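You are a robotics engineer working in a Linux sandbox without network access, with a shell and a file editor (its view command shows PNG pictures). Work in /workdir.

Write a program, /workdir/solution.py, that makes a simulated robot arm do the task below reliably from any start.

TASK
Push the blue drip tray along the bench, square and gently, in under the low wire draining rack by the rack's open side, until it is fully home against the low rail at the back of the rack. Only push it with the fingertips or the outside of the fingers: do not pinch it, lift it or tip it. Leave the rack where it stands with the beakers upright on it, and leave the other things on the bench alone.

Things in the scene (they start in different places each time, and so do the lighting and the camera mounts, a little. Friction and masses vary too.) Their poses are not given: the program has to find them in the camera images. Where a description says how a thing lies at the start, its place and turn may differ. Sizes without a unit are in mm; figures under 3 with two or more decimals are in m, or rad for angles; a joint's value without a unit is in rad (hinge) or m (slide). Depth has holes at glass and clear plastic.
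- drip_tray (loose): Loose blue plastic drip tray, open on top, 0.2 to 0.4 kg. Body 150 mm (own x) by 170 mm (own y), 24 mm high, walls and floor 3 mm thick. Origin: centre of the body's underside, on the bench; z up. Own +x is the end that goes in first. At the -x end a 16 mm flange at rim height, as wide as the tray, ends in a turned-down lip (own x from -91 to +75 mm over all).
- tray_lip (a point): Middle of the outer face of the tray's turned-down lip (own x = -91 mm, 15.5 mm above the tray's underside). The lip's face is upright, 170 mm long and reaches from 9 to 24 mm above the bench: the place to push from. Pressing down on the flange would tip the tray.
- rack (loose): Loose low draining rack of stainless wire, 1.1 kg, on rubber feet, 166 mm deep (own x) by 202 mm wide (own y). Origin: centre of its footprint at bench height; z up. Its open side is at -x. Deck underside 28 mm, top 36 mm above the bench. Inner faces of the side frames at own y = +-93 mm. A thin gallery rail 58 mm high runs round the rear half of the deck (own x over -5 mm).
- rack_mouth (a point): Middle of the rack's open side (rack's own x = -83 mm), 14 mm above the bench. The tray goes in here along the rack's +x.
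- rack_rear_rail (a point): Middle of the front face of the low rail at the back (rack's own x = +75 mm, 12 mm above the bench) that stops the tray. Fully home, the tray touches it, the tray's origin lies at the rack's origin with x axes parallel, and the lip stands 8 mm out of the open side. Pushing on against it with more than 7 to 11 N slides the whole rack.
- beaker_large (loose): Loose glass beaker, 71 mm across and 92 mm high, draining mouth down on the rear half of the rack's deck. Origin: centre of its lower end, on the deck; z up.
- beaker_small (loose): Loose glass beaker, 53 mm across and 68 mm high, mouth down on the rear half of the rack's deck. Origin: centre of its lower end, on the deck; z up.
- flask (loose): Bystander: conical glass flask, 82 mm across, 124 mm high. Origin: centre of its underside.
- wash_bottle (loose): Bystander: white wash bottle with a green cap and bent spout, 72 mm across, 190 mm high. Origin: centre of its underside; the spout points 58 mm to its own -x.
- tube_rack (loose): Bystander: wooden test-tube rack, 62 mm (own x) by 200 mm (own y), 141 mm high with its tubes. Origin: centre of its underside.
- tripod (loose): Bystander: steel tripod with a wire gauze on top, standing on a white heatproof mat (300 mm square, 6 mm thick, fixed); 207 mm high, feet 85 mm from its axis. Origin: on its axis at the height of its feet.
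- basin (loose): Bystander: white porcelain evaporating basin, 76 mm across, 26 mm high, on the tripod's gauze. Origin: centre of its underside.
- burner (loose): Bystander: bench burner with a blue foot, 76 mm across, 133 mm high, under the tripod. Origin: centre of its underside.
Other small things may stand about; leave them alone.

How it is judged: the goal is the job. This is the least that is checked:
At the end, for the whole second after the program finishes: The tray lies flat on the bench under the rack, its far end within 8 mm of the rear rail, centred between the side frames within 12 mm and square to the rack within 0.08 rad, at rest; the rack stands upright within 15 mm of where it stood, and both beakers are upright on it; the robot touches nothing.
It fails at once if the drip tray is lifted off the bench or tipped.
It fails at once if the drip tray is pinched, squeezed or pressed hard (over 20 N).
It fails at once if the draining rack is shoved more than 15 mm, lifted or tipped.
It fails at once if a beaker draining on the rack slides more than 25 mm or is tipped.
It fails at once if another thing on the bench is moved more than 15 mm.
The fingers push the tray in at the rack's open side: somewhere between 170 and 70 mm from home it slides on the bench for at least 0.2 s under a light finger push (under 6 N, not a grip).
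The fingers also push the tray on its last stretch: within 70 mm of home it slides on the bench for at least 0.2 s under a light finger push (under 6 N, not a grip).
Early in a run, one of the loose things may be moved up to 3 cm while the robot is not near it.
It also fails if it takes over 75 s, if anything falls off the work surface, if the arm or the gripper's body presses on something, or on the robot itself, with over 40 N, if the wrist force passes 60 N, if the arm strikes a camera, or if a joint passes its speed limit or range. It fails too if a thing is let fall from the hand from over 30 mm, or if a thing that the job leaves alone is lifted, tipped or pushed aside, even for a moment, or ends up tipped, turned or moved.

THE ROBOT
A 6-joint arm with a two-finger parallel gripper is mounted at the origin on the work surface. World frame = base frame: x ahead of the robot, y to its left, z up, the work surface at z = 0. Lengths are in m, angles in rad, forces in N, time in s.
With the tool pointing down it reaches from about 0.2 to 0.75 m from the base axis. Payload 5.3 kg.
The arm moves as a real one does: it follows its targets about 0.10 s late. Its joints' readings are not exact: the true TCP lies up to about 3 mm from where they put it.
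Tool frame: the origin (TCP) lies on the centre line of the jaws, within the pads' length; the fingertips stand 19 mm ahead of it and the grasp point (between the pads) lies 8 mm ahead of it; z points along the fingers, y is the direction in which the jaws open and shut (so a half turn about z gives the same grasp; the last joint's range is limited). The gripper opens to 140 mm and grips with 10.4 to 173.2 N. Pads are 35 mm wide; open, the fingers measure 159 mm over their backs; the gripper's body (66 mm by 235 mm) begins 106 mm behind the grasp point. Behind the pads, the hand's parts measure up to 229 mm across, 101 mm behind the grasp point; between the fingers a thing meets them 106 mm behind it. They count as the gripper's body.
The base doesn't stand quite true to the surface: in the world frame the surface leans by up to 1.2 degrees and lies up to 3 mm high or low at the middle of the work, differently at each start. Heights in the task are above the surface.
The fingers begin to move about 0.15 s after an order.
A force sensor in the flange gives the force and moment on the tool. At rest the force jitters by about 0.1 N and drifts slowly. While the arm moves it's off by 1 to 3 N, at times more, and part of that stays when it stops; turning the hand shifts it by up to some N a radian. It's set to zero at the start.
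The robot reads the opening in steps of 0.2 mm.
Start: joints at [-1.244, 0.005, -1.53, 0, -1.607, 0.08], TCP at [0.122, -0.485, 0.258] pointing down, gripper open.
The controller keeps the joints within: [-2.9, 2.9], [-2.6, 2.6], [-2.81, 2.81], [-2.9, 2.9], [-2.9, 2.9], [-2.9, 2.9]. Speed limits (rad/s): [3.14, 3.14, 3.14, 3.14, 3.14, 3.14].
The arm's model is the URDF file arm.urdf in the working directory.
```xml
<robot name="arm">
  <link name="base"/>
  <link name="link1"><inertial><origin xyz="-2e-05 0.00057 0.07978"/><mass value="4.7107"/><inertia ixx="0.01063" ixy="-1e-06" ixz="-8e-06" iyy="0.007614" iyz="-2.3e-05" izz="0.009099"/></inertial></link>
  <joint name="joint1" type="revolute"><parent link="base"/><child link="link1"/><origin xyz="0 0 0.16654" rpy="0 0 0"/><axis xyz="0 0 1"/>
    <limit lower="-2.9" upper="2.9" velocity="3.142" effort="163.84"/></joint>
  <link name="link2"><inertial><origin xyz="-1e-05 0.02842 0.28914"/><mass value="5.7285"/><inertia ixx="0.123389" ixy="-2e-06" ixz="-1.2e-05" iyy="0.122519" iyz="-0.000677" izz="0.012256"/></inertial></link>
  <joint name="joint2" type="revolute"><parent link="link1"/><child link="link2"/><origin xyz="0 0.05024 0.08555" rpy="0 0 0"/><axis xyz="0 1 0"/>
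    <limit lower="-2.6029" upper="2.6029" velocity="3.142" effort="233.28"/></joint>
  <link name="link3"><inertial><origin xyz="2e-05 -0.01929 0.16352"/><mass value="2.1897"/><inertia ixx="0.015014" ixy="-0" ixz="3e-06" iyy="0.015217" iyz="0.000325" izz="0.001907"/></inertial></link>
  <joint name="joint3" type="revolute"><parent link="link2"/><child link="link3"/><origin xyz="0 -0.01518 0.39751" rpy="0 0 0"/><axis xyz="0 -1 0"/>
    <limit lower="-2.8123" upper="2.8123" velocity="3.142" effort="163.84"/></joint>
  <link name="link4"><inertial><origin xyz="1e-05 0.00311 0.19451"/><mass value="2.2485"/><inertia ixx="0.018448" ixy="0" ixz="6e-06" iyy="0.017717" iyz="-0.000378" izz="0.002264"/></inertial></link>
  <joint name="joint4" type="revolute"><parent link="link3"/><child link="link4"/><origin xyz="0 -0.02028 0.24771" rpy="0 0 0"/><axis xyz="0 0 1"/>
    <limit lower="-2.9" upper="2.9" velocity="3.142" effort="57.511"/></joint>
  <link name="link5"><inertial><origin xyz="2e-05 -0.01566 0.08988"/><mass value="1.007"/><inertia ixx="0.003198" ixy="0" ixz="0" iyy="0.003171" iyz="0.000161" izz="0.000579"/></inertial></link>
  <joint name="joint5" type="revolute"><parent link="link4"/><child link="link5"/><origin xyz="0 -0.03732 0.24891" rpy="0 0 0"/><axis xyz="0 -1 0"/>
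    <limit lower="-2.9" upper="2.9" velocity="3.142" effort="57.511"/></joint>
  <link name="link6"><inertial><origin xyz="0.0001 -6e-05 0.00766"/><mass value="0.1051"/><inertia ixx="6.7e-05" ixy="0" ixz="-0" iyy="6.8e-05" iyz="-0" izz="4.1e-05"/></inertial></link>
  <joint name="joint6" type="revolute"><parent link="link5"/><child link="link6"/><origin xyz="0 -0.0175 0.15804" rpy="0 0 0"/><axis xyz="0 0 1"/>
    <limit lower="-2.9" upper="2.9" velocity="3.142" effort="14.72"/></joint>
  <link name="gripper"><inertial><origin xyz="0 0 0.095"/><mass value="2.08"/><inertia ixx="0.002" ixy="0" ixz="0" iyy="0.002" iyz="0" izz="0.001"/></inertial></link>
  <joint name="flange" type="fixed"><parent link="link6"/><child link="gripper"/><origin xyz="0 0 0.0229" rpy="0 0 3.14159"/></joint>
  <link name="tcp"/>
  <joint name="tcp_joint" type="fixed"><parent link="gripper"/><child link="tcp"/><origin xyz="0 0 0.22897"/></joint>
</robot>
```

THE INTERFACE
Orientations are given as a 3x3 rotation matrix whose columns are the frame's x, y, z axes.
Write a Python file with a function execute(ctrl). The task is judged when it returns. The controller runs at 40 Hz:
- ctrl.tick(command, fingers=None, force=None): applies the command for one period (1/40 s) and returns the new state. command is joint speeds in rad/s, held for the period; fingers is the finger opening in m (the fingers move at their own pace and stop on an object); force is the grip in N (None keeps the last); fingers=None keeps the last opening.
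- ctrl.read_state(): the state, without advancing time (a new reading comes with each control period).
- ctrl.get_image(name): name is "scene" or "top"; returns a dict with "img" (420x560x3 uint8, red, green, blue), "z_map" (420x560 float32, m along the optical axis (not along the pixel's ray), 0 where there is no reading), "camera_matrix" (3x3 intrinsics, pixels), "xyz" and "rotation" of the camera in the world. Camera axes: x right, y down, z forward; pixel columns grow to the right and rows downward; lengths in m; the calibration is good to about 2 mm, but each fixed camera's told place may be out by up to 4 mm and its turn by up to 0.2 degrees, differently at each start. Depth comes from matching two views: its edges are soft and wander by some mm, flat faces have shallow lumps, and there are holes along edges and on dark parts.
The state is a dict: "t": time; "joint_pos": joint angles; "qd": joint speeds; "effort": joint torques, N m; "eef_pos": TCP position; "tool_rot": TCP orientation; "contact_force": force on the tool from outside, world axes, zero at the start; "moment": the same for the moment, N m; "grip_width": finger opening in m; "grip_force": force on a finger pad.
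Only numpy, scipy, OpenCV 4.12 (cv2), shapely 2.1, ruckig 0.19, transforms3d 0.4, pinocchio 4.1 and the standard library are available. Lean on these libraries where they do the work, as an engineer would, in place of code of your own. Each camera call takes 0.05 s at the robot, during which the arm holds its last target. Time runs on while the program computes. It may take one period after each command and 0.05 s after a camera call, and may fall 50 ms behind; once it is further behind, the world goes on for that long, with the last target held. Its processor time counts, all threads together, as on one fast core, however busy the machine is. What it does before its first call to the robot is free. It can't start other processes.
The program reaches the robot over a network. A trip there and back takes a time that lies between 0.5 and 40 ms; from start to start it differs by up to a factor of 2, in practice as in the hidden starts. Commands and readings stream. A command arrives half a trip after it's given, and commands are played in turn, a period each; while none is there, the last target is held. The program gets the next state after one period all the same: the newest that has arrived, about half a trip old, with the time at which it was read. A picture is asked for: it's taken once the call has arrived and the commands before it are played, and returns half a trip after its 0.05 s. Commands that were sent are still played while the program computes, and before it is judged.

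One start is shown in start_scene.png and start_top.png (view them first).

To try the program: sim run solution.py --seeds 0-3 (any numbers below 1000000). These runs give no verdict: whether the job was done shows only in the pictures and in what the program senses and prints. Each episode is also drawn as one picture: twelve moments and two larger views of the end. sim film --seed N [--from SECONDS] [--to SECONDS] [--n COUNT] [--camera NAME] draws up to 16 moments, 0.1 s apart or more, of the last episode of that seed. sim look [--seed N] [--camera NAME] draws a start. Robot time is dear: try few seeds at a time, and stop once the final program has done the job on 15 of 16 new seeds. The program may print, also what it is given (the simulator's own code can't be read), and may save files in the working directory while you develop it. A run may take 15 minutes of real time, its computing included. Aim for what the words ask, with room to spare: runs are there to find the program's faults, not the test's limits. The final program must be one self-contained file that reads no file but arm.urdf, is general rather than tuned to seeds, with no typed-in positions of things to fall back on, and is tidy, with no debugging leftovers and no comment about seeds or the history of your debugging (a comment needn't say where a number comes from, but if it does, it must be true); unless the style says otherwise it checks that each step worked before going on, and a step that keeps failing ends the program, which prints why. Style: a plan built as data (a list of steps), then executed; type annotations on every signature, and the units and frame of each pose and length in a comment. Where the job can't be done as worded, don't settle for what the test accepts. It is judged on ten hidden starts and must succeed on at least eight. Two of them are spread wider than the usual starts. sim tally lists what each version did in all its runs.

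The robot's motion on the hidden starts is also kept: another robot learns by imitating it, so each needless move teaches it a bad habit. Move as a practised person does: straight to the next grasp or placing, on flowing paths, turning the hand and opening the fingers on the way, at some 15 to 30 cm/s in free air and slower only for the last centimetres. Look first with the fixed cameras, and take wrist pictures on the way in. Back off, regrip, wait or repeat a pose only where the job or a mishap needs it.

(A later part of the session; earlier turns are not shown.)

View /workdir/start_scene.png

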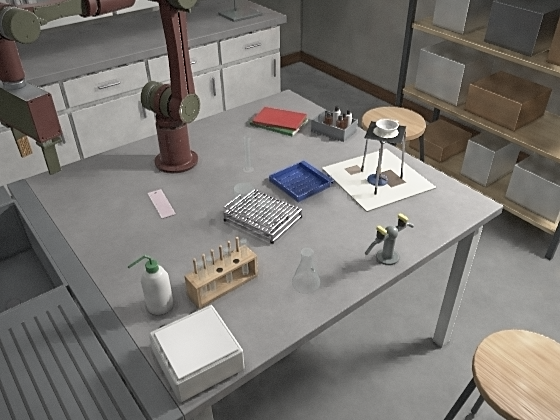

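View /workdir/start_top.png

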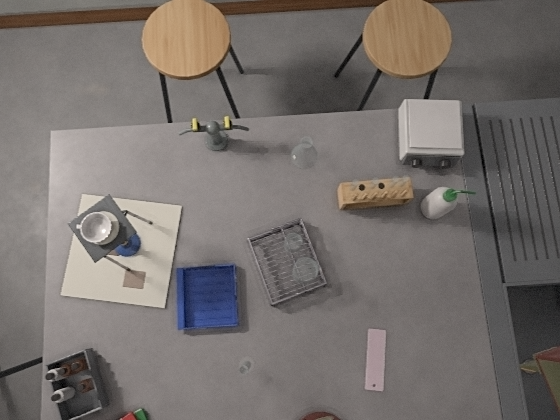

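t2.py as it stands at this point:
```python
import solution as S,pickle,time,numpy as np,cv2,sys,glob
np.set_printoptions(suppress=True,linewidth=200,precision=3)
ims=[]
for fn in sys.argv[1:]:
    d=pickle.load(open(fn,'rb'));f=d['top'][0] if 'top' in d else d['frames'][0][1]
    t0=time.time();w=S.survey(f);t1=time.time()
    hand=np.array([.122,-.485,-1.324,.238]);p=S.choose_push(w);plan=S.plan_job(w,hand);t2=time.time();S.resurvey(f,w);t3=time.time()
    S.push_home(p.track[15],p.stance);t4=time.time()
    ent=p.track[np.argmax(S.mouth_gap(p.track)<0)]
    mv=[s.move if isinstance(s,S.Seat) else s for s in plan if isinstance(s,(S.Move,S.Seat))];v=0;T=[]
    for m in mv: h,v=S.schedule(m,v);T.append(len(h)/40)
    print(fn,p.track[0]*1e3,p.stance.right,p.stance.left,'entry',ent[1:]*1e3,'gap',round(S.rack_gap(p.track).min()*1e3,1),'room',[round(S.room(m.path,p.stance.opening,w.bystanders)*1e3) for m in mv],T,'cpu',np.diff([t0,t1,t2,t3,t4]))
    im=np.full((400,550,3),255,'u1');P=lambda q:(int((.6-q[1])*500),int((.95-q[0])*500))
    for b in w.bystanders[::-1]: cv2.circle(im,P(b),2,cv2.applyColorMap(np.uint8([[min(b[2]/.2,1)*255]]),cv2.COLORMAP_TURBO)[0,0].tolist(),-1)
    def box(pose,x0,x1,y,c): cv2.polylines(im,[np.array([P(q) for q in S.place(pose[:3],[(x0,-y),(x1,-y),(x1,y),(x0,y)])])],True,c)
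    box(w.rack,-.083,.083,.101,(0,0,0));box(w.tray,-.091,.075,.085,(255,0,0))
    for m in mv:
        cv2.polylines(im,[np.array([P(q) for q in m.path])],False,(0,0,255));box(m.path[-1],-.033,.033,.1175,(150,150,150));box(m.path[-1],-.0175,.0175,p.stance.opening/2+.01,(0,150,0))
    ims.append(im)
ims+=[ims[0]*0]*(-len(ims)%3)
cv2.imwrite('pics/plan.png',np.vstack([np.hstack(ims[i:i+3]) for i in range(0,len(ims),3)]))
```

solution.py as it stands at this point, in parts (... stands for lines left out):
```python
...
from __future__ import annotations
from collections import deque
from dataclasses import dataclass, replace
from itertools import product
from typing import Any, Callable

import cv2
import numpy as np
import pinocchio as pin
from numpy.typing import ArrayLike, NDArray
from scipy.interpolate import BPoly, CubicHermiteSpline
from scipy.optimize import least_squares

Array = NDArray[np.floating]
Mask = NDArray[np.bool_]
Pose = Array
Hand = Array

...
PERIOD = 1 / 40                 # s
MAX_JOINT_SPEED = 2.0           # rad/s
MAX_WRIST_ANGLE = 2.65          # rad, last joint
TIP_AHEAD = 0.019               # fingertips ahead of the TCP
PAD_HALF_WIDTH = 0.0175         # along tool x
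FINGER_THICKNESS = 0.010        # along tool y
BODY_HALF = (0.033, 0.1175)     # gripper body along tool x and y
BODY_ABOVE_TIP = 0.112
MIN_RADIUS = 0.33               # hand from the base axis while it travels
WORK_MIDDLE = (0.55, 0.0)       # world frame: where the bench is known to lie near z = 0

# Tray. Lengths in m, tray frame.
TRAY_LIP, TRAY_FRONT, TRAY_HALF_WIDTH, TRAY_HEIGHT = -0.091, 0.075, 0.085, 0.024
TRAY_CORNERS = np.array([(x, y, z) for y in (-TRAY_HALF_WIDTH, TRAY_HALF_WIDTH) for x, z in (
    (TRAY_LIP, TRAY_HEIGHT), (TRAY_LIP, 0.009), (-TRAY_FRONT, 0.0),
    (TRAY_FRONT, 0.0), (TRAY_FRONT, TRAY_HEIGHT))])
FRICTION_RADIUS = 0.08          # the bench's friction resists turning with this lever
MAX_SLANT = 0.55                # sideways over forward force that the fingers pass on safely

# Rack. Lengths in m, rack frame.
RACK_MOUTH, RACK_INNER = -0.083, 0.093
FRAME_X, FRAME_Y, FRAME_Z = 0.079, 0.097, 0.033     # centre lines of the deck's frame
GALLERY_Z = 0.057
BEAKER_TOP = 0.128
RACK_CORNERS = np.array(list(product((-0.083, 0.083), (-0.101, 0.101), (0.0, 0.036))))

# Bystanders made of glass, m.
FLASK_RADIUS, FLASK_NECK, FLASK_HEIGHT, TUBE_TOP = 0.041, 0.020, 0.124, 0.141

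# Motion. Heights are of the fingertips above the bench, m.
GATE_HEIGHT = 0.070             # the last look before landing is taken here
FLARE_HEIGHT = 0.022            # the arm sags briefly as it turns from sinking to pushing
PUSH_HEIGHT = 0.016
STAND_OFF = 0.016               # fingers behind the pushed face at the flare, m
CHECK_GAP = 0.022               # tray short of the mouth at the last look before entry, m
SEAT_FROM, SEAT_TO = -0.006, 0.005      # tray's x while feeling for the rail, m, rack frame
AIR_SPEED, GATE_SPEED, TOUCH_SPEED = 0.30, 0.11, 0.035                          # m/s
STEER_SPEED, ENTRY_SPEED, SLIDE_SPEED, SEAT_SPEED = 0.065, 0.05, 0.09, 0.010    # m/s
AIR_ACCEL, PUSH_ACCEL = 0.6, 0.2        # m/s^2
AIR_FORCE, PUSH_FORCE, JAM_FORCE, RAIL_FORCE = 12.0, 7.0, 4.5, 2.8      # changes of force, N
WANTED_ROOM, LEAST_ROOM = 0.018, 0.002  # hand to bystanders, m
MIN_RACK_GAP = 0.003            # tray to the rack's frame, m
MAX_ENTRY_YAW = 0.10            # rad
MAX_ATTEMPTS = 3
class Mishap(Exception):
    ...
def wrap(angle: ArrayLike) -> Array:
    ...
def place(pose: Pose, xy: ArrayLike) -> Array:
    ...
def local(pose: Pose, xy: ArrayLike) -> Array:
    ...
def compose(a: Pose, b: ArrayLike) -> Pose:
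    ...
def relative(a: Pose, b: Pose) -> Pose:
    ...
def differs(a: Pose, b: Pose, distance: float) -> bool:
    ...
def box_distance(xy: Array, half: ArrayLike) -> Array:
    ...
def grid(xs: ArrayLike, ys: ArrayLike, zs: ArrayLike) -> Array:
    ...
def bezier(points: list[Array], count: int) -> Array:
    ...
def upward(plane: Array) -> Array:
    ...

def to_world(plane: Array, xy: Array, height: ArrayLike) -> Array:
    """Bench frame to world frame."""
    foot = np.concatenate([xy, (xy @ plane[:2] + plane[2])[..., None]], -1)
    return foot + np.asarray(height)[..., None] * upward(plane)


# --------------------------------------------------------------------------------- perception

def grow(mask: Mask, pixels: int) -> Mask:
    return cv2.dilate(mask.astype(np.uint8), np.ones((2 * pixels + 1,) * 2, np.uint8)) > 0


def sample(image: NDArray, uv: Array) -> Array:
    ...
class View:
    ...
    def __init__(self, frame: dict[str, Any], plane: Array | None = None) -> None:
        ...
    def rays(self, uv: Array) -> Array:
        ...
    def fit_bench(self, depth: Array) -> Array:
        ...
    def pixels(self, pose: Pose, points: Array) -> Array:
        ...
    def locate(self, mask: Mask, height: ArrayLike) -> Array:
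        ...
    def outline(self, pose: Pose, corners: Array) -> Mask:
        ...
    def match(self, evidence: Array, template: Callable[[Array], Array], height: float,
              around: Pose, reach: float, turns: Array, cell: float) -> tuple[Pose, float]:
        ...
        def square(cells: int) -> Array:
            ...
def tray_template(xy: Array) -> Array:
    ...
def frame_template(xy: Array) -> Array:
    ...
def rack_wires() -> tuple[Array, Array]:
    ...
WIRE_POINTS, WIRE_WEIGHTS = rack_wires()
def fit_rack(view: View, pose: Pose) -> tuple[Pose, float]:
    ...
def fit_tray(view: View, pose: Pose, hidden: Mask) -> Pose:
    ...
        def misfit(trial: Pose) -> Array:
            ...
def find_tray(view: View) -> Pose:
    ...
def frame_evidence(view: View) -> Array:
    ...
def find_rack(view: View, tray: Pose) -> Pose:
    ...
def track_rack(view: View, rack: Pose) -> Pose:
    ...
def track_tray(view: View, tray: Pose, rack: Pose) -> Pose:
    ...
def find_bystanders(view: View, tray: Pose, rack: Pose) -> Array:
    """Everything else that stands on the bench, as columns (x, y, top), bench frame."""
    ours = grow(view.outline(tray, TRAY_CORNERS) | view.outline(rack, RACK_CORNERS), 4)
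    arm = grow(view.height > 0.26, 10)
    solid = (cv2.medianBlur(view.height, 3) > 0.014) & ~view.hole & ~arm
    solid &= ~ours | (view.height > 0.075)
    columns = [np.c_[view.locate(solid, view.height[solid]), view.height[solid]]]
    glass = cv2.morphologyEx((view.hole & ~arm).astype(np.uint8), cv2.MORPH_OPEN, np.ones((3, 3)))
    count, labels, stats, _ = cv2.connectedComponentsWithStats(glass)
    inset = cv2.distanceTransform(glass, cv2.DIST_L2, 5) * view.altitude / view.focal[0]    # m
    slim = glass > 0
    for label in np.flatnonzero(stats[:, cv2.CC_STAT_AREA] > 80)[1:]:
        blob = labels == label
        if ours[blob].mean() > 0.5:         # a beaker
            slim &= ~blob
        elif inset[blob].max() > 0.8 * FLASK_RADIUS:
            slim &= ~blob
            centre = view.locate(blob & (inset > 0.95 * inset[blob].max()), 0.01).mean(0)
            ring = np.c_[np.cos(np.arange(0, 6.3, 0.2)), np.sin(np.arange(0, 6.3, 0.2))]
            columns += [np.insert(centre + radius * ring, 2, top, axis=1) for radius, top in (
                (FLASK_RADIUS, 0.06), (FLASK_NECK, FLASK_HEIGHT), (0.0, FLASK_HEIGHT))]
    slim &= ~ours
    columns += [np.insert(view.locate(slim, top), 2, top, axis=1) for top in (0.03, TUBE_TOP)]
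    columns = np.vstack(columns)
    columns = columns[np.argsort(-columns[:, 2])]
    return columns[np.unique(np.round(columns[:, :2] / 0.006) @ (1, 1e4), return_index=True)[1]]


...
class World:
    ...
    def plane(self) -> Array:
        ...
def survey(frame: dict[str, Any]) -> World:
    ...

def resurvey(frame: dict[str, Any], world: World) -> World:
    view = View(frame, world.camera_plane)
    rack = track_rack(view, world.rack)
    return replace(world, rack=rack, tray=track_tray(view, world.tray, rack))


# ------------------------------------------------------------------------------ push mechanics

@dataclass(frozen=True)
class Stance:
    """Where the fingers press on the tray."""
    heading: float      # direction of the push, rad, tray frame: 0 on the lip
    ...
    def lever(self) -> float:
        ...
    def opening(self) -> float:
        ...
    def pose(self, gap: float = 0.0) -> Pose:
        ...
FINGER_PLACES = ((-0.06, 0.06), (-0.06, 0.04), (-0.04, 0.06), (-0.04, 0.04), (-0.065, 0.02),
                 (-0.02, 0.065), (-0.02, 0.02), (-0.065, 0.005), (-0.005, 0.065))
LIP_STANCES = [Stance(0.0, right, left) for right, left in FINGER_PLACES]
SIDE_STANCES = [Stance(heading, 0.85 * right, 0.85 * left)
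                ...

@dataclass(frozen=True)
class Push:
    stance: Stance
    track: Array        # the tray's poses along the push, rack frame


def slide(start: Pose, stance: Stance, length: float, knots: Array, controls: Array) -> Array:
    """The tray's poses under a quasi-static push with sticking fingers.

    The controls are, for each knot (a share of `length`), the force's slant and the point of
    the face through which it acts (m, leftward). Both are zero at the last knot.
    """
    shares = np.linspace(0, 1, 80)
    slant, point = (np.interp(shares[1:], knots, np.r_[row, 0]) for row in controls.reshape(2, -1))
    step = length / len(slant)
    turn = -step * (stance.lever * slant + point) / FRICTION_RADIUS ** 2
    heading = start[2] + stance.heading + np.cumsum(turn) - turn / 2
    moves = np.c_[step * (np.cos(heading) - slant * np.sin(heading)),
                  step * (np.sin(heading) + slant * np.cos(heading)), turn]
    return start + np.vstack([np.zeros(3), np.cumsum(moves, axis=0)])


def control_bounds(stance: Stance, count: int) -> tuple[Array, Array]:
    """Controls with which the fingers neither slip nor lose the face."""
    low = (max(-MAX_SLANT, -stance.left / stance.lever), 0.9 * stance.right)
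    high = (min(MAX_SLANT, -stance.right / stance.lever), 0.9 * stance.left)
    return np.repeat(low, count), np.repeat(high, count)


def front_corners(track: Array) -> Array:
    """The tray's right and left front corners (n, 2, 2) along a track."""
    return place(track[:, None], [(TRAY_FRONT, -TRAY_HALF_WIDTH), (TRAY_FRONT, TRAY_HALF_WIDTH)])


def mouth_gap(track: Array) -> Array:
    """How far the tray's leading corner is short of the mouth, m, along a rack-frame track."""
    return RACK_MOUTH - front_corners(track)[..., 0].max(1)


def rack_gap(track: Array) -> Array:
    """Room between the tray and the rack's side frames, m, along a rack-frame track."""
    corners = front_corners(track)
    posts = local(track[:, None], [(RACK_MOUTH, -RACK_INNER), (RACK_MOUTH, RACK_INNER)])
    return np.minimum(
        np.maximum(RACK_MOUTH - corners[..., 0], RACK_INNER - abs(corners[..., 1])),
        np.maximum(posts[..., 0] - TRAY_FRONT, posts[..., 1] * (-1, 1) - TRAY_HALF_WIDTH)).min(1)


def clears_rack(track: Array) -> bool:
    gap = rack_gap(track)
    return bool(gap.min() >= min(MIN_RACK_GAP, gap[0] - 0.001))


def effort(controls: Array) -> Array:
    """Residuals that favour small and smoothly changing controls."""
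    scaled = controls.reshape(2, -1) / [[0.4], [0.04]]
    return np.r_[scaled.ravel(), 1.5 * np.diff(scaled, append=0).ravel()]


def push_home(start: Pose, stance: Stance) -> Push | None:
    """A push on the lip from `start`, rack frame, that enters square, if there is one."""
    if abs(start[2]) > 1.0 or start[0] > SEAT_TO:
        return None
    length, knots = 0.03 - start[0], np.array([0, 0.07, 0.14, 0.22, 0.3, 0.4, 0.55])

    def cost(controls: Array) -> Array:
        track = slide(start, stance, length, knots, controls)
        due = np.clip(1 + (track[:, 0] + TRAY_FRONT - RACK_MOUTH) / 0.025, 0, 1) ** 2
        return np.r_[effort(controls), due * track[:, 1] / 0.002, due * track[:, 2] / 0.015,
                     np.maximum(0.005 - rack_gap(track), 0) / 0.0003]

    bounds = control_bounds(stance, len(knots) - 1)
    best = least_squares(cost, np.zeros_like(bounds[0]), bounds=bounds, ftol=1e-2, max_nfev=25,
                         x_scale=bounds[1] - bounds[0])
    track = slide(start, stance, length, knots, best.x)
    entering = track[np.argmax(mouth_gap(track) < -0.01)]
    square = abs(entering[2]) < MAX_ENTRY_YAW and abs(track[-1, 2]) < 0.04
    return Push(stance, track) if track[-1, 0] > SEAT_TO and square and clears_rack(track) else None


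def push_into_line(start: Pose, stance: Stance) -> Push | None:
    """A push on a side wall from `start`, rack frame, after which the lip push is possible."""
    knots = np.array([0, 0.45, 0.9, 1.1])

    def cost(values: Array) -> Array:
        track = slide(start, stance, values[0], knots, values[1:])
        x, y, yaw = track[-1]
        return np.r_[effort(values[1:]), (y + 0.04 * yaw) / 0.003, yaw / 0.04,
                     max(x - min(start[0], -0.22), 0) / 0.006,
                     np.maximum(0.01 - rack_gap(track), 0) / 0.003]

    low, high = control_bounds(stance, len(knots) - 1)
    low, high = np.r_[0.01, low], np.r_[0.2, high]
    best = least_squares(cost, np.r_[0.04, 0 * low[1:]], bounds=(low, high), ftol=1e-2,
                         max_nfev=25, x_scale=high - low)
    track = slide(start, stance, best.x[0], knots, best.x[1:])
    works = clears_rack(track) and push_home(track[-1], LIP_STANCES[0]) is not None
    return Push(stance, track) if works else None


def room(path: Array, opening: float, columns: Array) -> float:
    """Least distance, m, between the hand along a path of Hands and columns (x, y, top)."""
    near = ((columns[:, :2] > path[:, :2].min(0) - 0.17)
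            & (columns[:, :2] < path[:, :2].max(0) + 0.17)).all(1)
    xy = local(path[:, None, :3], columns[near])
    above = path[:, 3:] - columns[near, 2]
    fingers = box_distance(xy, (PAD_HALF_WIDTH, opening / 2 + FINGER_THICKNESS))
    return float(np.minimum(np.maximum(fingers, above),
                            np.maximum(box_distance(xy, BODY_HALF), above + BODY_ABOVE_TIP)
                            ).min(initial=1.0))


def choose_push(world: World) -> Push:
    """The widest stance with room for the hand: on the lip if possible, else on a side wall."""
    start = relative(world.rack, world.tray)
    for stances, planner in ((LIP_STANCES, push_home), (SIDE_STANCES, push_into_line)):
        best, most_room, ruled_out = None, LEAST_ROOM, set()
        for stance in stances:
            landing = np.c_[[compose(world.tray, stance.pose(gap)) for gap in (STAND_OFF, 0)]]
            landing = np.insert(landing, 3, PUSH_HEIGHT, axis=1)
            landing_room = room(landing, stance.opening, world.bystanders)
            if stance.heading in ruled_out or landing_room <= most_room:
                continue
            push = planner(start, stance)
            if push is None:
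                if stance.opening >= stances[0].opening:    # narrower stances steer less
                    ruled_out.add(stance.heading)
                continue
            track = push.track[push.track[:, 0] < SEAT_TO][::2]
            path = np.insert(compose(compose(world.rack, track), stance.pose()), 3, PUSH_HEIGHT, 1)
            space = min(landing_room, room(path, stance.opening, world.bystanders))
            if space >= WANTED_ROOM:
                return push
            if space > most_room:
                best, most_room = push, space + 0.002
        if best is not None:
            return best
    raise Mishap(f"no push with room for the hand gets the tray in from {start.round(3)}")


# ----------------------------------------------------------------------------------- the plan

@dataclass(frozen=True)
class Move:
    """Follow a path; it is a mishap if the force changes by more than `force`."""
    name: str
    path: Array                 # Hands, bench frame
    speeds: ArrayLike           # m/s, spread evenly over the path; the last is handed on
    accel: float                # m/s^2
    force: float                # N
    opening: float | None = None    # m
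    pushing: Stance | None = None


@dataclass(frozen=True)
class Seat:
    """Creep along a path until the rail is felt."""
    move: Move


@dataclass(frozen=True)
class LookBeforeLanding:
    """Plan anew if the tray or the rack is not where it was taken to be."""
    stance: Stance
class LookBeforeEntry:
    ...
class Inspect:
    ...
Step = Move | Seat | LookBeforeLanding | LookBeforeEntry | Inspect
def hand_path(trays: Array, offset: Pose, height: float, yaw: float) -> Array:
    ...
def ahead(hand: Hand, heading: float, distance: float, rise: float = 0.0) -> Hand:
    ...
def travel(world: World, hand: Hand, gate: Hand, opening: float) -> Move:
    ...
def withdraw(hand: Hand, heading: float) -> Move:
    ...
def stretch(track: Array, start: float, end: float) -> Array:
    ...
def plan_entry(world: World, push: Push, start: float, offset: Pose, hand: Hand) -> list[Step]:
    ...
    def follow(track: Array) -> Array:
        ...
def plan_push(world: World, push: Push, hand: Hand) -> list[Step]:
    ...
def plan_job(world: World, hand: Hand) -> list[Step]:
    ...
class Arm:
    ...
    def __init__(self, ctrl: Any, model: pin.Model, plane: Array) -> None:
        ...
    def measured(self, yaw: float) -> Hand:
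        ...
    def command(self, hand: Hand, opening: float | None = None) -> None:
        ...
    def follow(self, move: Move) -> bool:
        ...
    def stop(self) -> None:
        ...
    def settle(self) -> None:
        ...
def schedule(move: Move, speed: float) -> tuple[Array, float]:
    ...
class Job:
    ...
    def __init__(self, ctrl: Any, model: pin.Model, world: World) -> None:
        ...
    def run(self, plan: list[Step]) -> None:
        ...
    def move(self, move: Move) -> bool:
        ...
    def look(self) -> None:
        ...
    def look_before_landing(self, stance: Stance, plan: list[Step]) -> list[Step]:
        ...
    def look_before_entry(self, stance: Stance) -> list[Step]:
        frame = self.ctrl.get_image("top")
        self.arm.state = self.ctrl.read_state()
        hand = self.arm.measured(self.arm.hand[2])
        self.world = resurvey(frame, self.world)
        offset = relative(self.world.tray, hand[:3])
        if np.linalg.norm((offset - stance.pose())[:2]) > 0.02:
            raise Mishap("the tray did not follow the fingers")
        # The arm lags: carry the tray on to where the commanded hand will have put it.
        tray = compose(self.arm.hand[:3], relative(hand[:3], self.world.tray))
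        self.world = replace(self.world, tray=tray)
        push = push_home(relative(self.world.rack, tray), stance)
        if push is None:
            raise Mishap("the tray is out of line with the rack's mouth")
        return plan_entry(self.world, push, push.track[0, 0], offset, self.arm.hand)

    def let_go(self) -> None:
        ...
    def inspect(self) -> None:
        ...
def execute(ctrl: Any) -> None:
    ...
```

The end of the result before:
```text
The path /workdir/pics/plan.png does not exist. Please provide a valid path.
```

```bash
cd /workdir; cat > t3.py <<'E'
import solution as S,pickle,numpy as np,cv2
ims=[]
for i in (0,2,6,7,9,11):
    f=pickle.load(open(f'data/s{i}.pkl','rb'))['top'][0];w=S.survey(f)
    im=np.full((500,800,3),255,'u1');P=lambda q:(int((.55-q[1])*850),int((.88-q[0])*850))
    for b in w.bystanders[::-1]: cv2.circle(im,P(b),2,cv2.applyColorMap(np.uint8([[min(b[2]/.2,1)*255]]),cv2.COLORMAP_TURBO)[0,0].tolist(),-1)
    def box(pose,x0,x1,y,c): cv2.polylines(im,[np.array([P(q) for q in S.place(pose[:3],[(x0,-y),(x1,-y),(x1,y),(x0,y)])])],True,c)
    box(w.rack,-.083,.083,.101,(0,0,0));box(w.tray,-.091,.075,.085,(255,0,0))
    for h in (S.compose(w.tray,S.LIP_STANCES[0].pose(.016)),S.compose(w.rack,S.LIP_STANCES[0].pose())):
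        box(h,-.033,.033,.1175,(150,150,150));box(h,-.0175,.0175,.07,(0,150,0))
    ims.append(im)
cv2.imwrite('pics/plan.png',np.vstack([np.hstack(ims[i:i+2]) for i in range(0,len(ims),2)]))
E
python3 t3.py; wc -l solution.py
```

View /workdir/pics/plan.png

```text
948 solution.py
```

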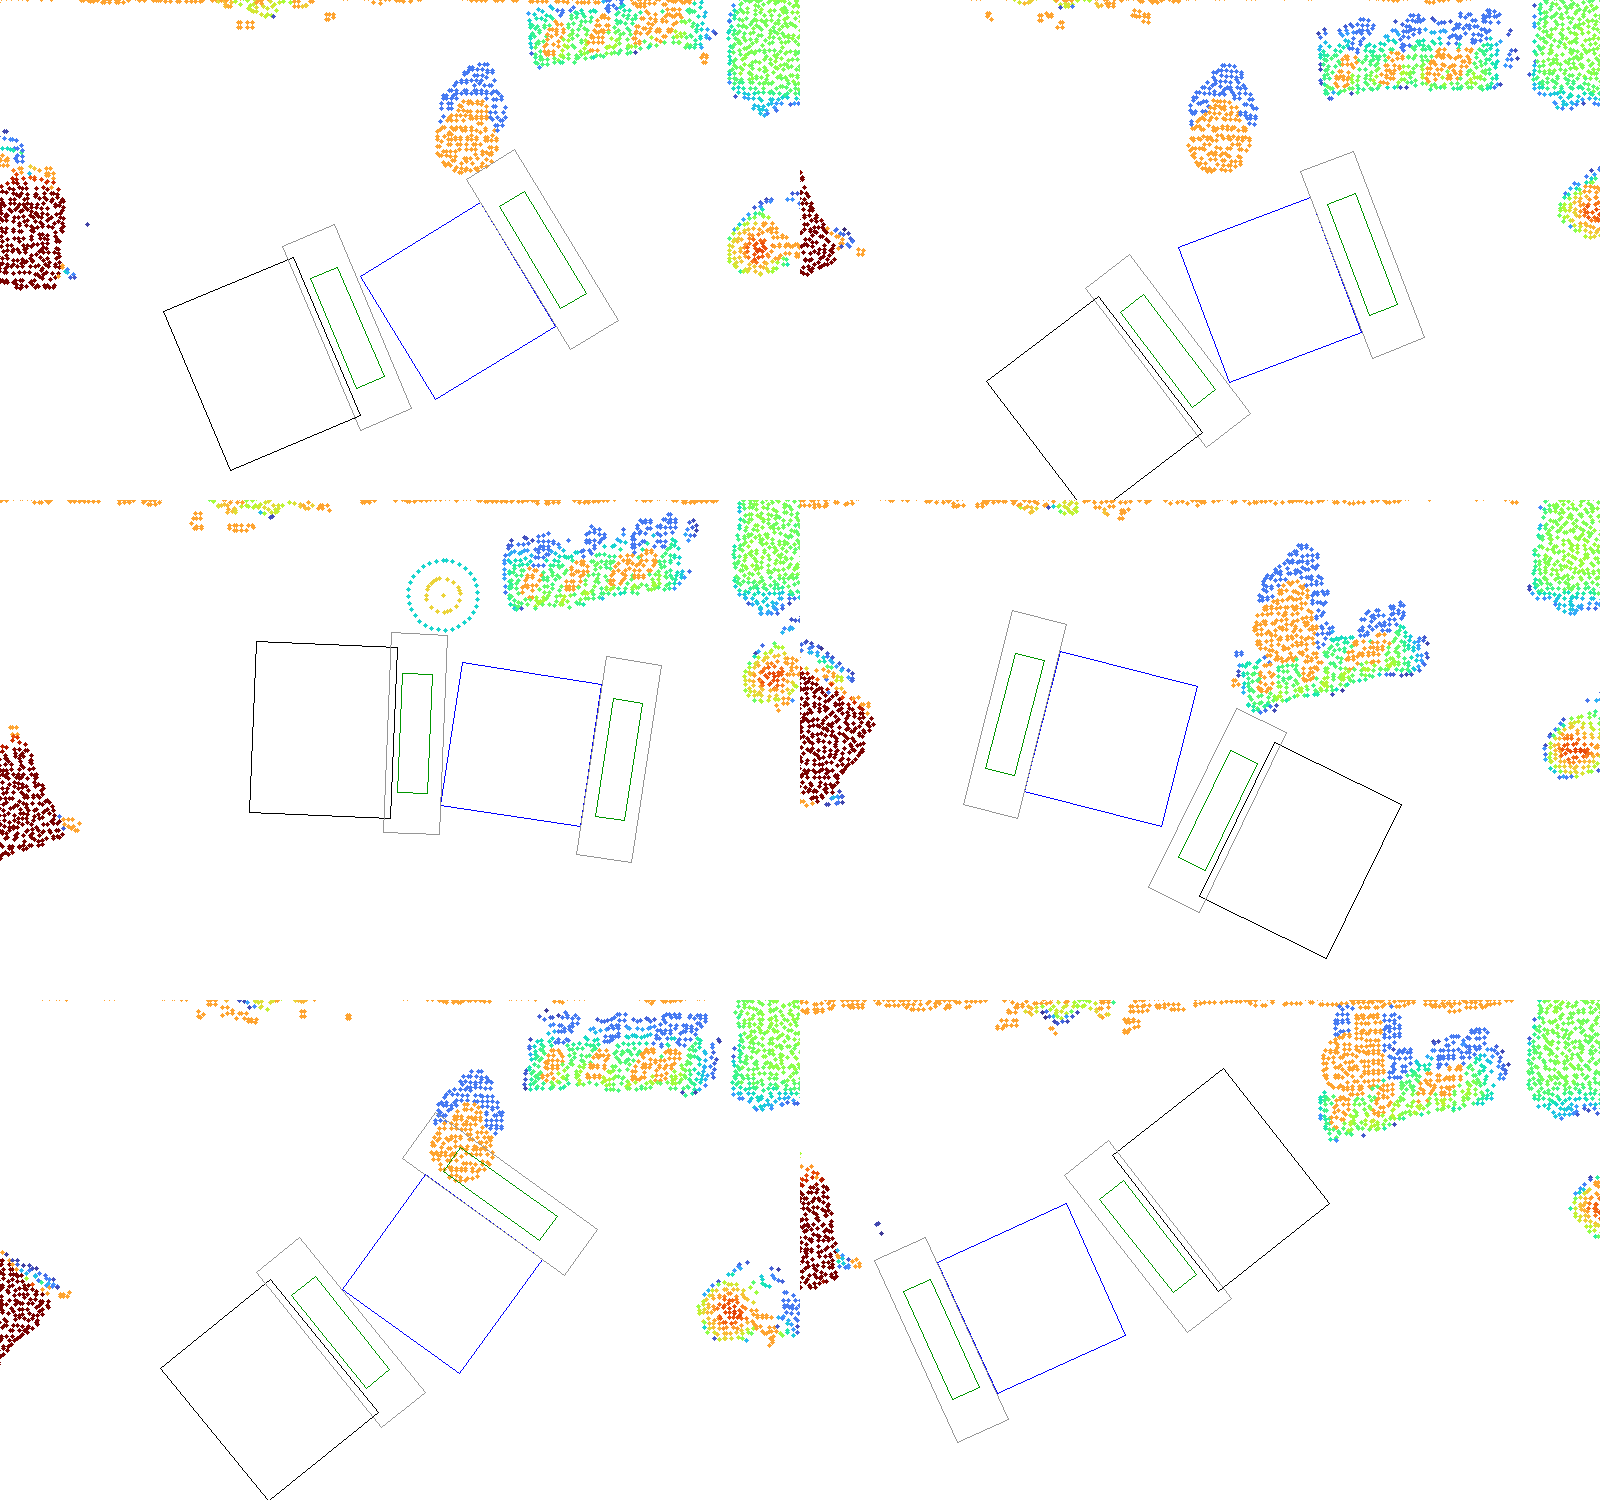

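```bash
cd /workdir; python3 - <<'E'
s=open('solution.py').read()
def rep(a,b,new):
    global s
    i=s.index(a);j=s.index(b,i);s=s[:i]+new+s[j:]
def sub(a,b):
    global s
    assert s.count(a)==1,(a,s.count(a));s=s.replace(a,b)
sub("BODY_ABOVE_TIP = 0.112\n","BODY_ABOVE_TIP, CARRIAGE_ABOVE_TIP = 0.117, 0.112\nCARRIAGE_OVERHANG = 0.045       # a finger's carriage beyond its pad, along tool y\n")
sub("# Bystanders made of glass, m.\nFLASK_RADIUS, FLASK_NECK, FLASK_HEIGHT, TUBE_TOP = 0.041, 0.020, 0.124, 0.141\n",
'''BEAKER_SPACE = np.array(list(product((-0.005, 0.083), (-0.093, 0.093), (0.036, BEAKER_TOP))))

# Bystanders made of glass. Lengths in m; the flask as rings of points in its own frame.
FLASK_RADIUS, TUBE_TOP = 0.041, 0.141
FLASK = np.array([(radius * np.cos(angle), radius * np.sin(angle), top)
                  for radius, top in ((FLASK_RADIUS, 0.03), (0.032, 0.07), (0.018, 0.124))
                  for angle in np.arange(0, 2 * np.pi, 0.2)])
''')
s=s.replace("(0.0, 0.036))))\n\nBEAKER","(0.0, 0.036))))\nBEAKER")
rep("    glass = cv2.morphologyEx","    columns = np.vstack(columns)",'''    # Glass leaves holes in the depth: a wide one is the flask, slim ones are taken as tubes.
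    glass = (view.hole & ~arm & ~view.outline(rack, BEAKER_SPACE)).astype(np.uint8)
    glass = cv2.morphologyEx(glass, cv2.MORPH_OPEN, np.ones((3, 3)))
    filled = binary_fill_holes(glass).astype(np.uint8) & (view.height > -0.03) & ~solid
    inset = cv2.distanceTransform(filled, cv2.DIST_L2, 5) * view.altitude / view.focal[0]   # m
    count, labels = cv2.connectedComponents((inset > 0.7 * FLASK_RADIUS).astype(np.uint8))
    slim = (glass > 0) & ~ours
    for label in range(1, count):
        core = np.where(labels == label, inset, 0)
        flask = np.r_[view.locate(core > 0.95 * core.max(), 0.01).mean(0), 0]
        columns.append(np.c_[place(flask, FLASK), FLASK[:, 2]])
        slim &= ~grow(view.outline(flask, FLASK), 3)
    columns += [np.insert(view.locate(slim, top), 2, top, axis=1) for top in (0.03, TUBE_TOP)]
''')
sub("from scipy.optimize","from scipy.ndimage import binary_fill_holes\nfrom scipy.optimize")
rep("def slide(","def control_bounds",'''def slide(start: Pose, stance: Stance, length: ArrayLike, knots: Array, controls: Array) -> Array:
    """The tray's poses under a quasi-static push of `length` m with sticking fingers.

    The controls are the force's slant at each knot (a share of `length`), then the point of the
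    face through which it acts (m, leftward); both are zero at the last knot. Leading axes of
    `length` and `controls` give a batch of tracks.
    """
    shares = np.linspace(0, 1, 80)
    basis = np.array([np.interp(shares, knots, unit) for unit in np.eye(len(knots))[:-1]])
    slant, point = (half @ basis for half in np.split(controls, 2, axis=-1))
    step = np.asarray(length)[..., None] * np.diff(shares, prepend=0)
    turn = -step * (stance.lever * slant + point) / FRICTION_RADIUS ** 2
    heading = start[2] + stance.heading + np.cumsum(turn, axis=-1) - turn / 2
    moves = np.stack([step * (np.cos(heading) - slant * np.sin(heading)),
                      step * (np.sin(heading) + slant * np.cos(heading)), turn], -1)
    return start + np.cumsum(moves, axis=-2)


''')
rep("def front_corners","# ------------------------------------------------------------------------------"+"----- the plan",'''def front_corners(track: Array) -> Array:
    """The tray's right and left front corners (..., 2, 2) along a track."""
    return place(track[..., None, :],
                 [(TRAY_FRONT, -TRAY_HALF_WIDTH), (TRAY_FRONT, TRAY_HALF_WIDTH)])


def mouth_gap(track: Array) -> Array:
    """How far the tray's leading corner is short of the mouth, m, along a rack-frame track."""
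    return RACK_MOUTH - front_corners(track)[..., 0].max(-1)


def rack_gap(track: Array) -> Array:
    """Room between the tray and the rack's side frames, m, along a rack-frame track."""
    corners = front_corners(track)
    posts = local(track[..., None, :], [(RACK_MOUTH, -RACK_INNER), (RACK_MOUTH, RACK_INNER)])
    return np.minimum(
        np.maximum(RACK_MOUTH - corners[..., 0], RACK_INNER - abs(corners[..., 1])),
        np.maximum(posts[..., 0] - TRAY_FRONT, posts[..., 1] * (-1, 1) - TRAY_HALF_WIDTH)).min(-1)


def clears_rack(track: Array) -> bool:
    gap = rack_gap(track)
    return bool(gap.min() >= min(MIN_RACK_GAP, gap[0] - 0.001))


def effort(controls: Array) -> Array:
    """Residuals that favour small and smoothly changing controls, for a batch."""
    scaled = controls.reshape(len(controls), 2, -1) / [[0.4], [0.04]]
    return np.concatenate([scaled, 1.5 * np.diff(scaled, append=0)], -1).reshape(len(controls), -1)


def minimise(cost: Callable[[Array], Array], guess: Array, low: Array, high: Array) -> Array:
    """Bounded least squares for a cost that maps a batch of trials to their residuals."""
    steps = 1e-5 * (high - low)

    def jacobian(values: Array) -> Array:
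        residuals = cost(np.vstack([values, values + np.diag(steps)]))
        return (residuals[1:] - residuals[0]).T / steps

    return least_squares(lambda values: cost(values[None])[0], guess, jacobian, (low, high),
                         x_scale=high - low, ftol=1e-2, max_nfev=25).x


def push_home(world: World, stance: Stance) -> Push | None:
    """A push on the lip with which the tray enters square and goes home, if there is one."""
    start = relative(world.rack, world.tray)
    if abs(start[2]) > 1.0 or start[0] > SEAT_TO - 0.002:
        return None
    length, knots = 0.03 - start[0], np.array([0, 0.07, 0.14, 0.22, 0.3, 0.4, 0.55])

    def cost(controls: Array) -> Array:
        track = slide(start, stance, length, knots, controls)
        due = np.clip(1 + (track[..., 0] + TRAY_FRONT - RACK_MOUTH) / 0.025, 0, 1) ** 2
        return np.c_[effort(controls), due * track[..., 1] / 0.002, due * track[..., 2] / 0.015,
                     np.maximum(0.005 - rack_gap(track), 0) / 0.0003]

    low, high = control_bounds(stance, len(knots) - 1)
    track = slide(start, stance, length, knots, minimise(cost, 0 * low, low, high))
    entering = track[np.argmax(mouth_gap(track) < -0.01)]
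    square = abs(entering[2]) < MAX_ENTRY_YAW and abs(track[-1, 2]) < 0.04
    return Push(stance, track) if track[-1, 0] > SEAT_TO and square and clears_rack(track) else None


def push_into_line(world: World, stance: Stance) -> Push | None:
    """A push on a side wall after which the push on the lip is possible, if there is one."""
    start, knots = relative(world.rack, world.tray), np.array([0, 0.45, 0.9, 1.1])

    def cost(values: Array) -> Array:
        track = slide(start, stance, values[:, 0], knots, values[:, 1:])
        x, y, yaw = track[:, -1].T
        return np.c_[effort(values[:, 1:]), (y + 0.04 * yaw) / 0.003, yaw / 0.04,
                     np.maximum(x - min(start[0], -0.22), 0) / 0.006,
                     np.maximum(0.01 - rack_gap(track), 0) / 0.003]

    low, high = control_bounds(stance, len(knots) - 1)
    values = minimise(cost, np.r_[0.04, 0 * low], np.r_[0.01, low], np.r_[0.2, high])
    track = slide(start, stance, values[0], knots, values[1:])
    shifted = replace(world, tray=compose(world.rack, track[-1]))
    works = clears_rack(track) and roomiest_push(shifted, LIP_STANCES, push_home) is not None
    return Push(stance, track) if works else None


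def room(path: Array, opening: float, columns: Array) -> float:
    """Least distance, m, between the hand along a path of Hands and columns (x, y, top)."""
    near = ((columns[:, :2] > path[:, :2].min(0) - 0.16)
            & (columns[:, :2] < path[:, :2].max(0) + 0.16)).all(1)
    xy, above = local(path[:, None, :3], columns[near]), path[:, 3:] - columns[near, 2]
    parts = (((PAD_HALF_WIDTH, opening / 2 + FINGER_THICKNESS), 0.0),
             ((BODY_HALF[0], opening / 2 + CARRIAGE_OVERHANG), CARRIAGE_ABOVE_TIP),
             (BODY_HALF, BODY_ABOVE_TIP))
    return min(float(np.maximum(box_distance(xy, half), above + underside).min(initial=1.0))
               for half, underside in parts)


def roomiest_push(world: World, stances: list[Stance],
                  planner: Callable[[World, Stance], Push | None]) -> Push | None:
    """The push of the widest stance that leaves the wanted room, or else the most room."""
    best, to_beat, hopeless = None, LEAST_ROOM, set()
    for stance in stances:
        landing = [[*compose(world.tray, stance.pose(gap)), height]
                   for gap, height in ((STAND_OFF, FLARE_HEIGHT), (0.0, PUSH_HEIGHT))]
        space = room(np.array(landing), stance.opening, world.bystanders)
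        if stance.heading in hopeless or space <= to_beat:
            continue
        push = planner(world, stance)
        if push is None:
            if stance.opening >= stances[0].opening:        # narrower stances steer less
                hopeless.add(stance.heading)
            continue
        trays = compose(world.rack, push.track[push.track[:, 0] < SEAT_TO][::2])
        path = hand_path(trays, stance.pose(), PUSH_HEIGHT, 0.0)
        space = min(space, room(path, stance.opening, world.bystanders))
        if space >= WANTED_ROOM:
            return push
        if space > to_beat:
            best, to_beat = push, space + 0.002
    return best


def choose_push(world: World) -> Push:
    """On the lip if that gets the tray in, else on a side wall."""
    push = (roomiest_push(world, LIP_STANCES, push_home)
            or roomiest_push(world, SIDE_STANCES, push_into_line))
    if push is None:
        raise Mishap("no push with room for the hand gets the tray in from "
                     f"{relative(world.rack, world.tray).round(3)} (rack frame)")
    return push


''')
sub("push_home(relative(self.world.rack, tray), stance)","push_home(self.world, stance)")
open('solution.py','w').write(s)
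E
sed -i 's/S.push_home(p.track\[15\],p.stance)/S.push_home(S.replace(w,tray=S.compose(w.rack,p.track[15])),p.stance)/' t2.py
OMP_NUM_THREADS=1 python3 t2.py data/s{0..11}.pkl
```

View /workdir/pics/plan.png

```text
data/s0.pkl [-232.722   23.082  146.393] -0.06 0.06 entry [0.65  1.107] gap 6.3 room [63, 52, 52, 86, 1000] [2.575, 1.075, 1.075, 2.775, 1.1] cpu [0.139 0.09  0.069 0.019]
data/s1.pkl [-248.042   -3.468  -57.6  ] -0.06 0.06 entry [-0.122 -0.028] gap 7.7 room [95, 114, 100, 45, 55] [3.7, 1.075, 1.225, 2.725, 1.1] cpu [0.123 0.056 0.068 0.01 ]
data/s2.pkl [-240.076   13.124 -285.6  ] -0.06 0.06 entry [-0.097 -0.434] gap 7.7 room [90, 85, 61, 60, 1000] [2.525, 1.075, 1.4, 2.775, 1.1] cpu [0.122 0.058 0.07  0.017]
data/s3.pkl [-257.751   -2.572 -220.8  ] -0.06 0.06 entry [-0.183 -0.169] gap 7.4 room [96, 1000, 89, 49, 56] [3.625, 1.075, 1.575, 2.725, 1.1] cpu [0.122 0.07  0.064 0.017]
data/s4.pkl [-238.904   -5.631 -211.2  ] -0.06 0.06 entry [-0.42  -0.295] gap 7.0 room [73, 73, 87, 133, 1000] [3.7, 1.075, 1.25, 2.725, 1.1] cpu [0.13  0.072 0.065 0.018]
data/s5.pkl [-257.965   -4.666 -297.6  ] -0.06 0.06 entry [-0.275 -0.205] gap 7.2 room [95, 121, 1000, 1000, 1000] [3.375, 1.075, 1.725, 2.725, 1.1] cpu [0.141 0.073 0.068 0.02 ]
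data/s6.pkl [-225.619    7.001 -109.6  ] -0.06 0.06 entry [0.002 0.119] gap 7.9 room [90, 99, 42, 29, 29] [2.375, 1.075, 0.85, 2.8, 1.1] cpu [0.173 0.081 0.102 0.016]
data/s7.pkl [-250.508   21.925  203.993] -0.06 0.06 entry [ 0.778 -0.494] gap 6.7 room [96, 1000, 1000, 23, 25] [3.625, 1.075, 1.475, 2.75, 1.1] cpu [0.188 0.135 0.093 0.038]
data/s8.pkl [-229.787   -5.387  -84.   ] -0.06 0.06 entry [-0.226 -0.273] gap 7.4 room [67, 67, 81, 1000, 1000] [3.525, 1.075, 0.95, 2.7, 1.1] cpu [0.184 0.082 0.102 0.019]
data/s9.pkl [-236.697   24.067  265.593] -0.02 0.065 entry [ 2.795 14.276] gap 3.6 room [35, 15, 26, 58, 1000] [2.8, 1.075, 1.8, 2.9, 1.1] cpu [0.154 0.372 0.092 0.037]
data/s10.pkl [-243.704  -20.807  220.793] -0.06 0.06 entry [-0.096  0.438] gap 7.8 room [63, 59, 61, 1000, 1000] [2.8, 1.075, 1.375, 2.775, 1.1] cpu [0.132 0.047 0.066 0.015]
data/s11.pkl [-253.431   25.12  -240.   ] -0.06 0.06 entry [ 0.071 -0.144] gap 7.9 room [41, 19, 34, 1000, 1000] [3.65, 1.075, 1.55, 2.8, 1.1] cpu [0.123 0.048 0.067 0.015]
```

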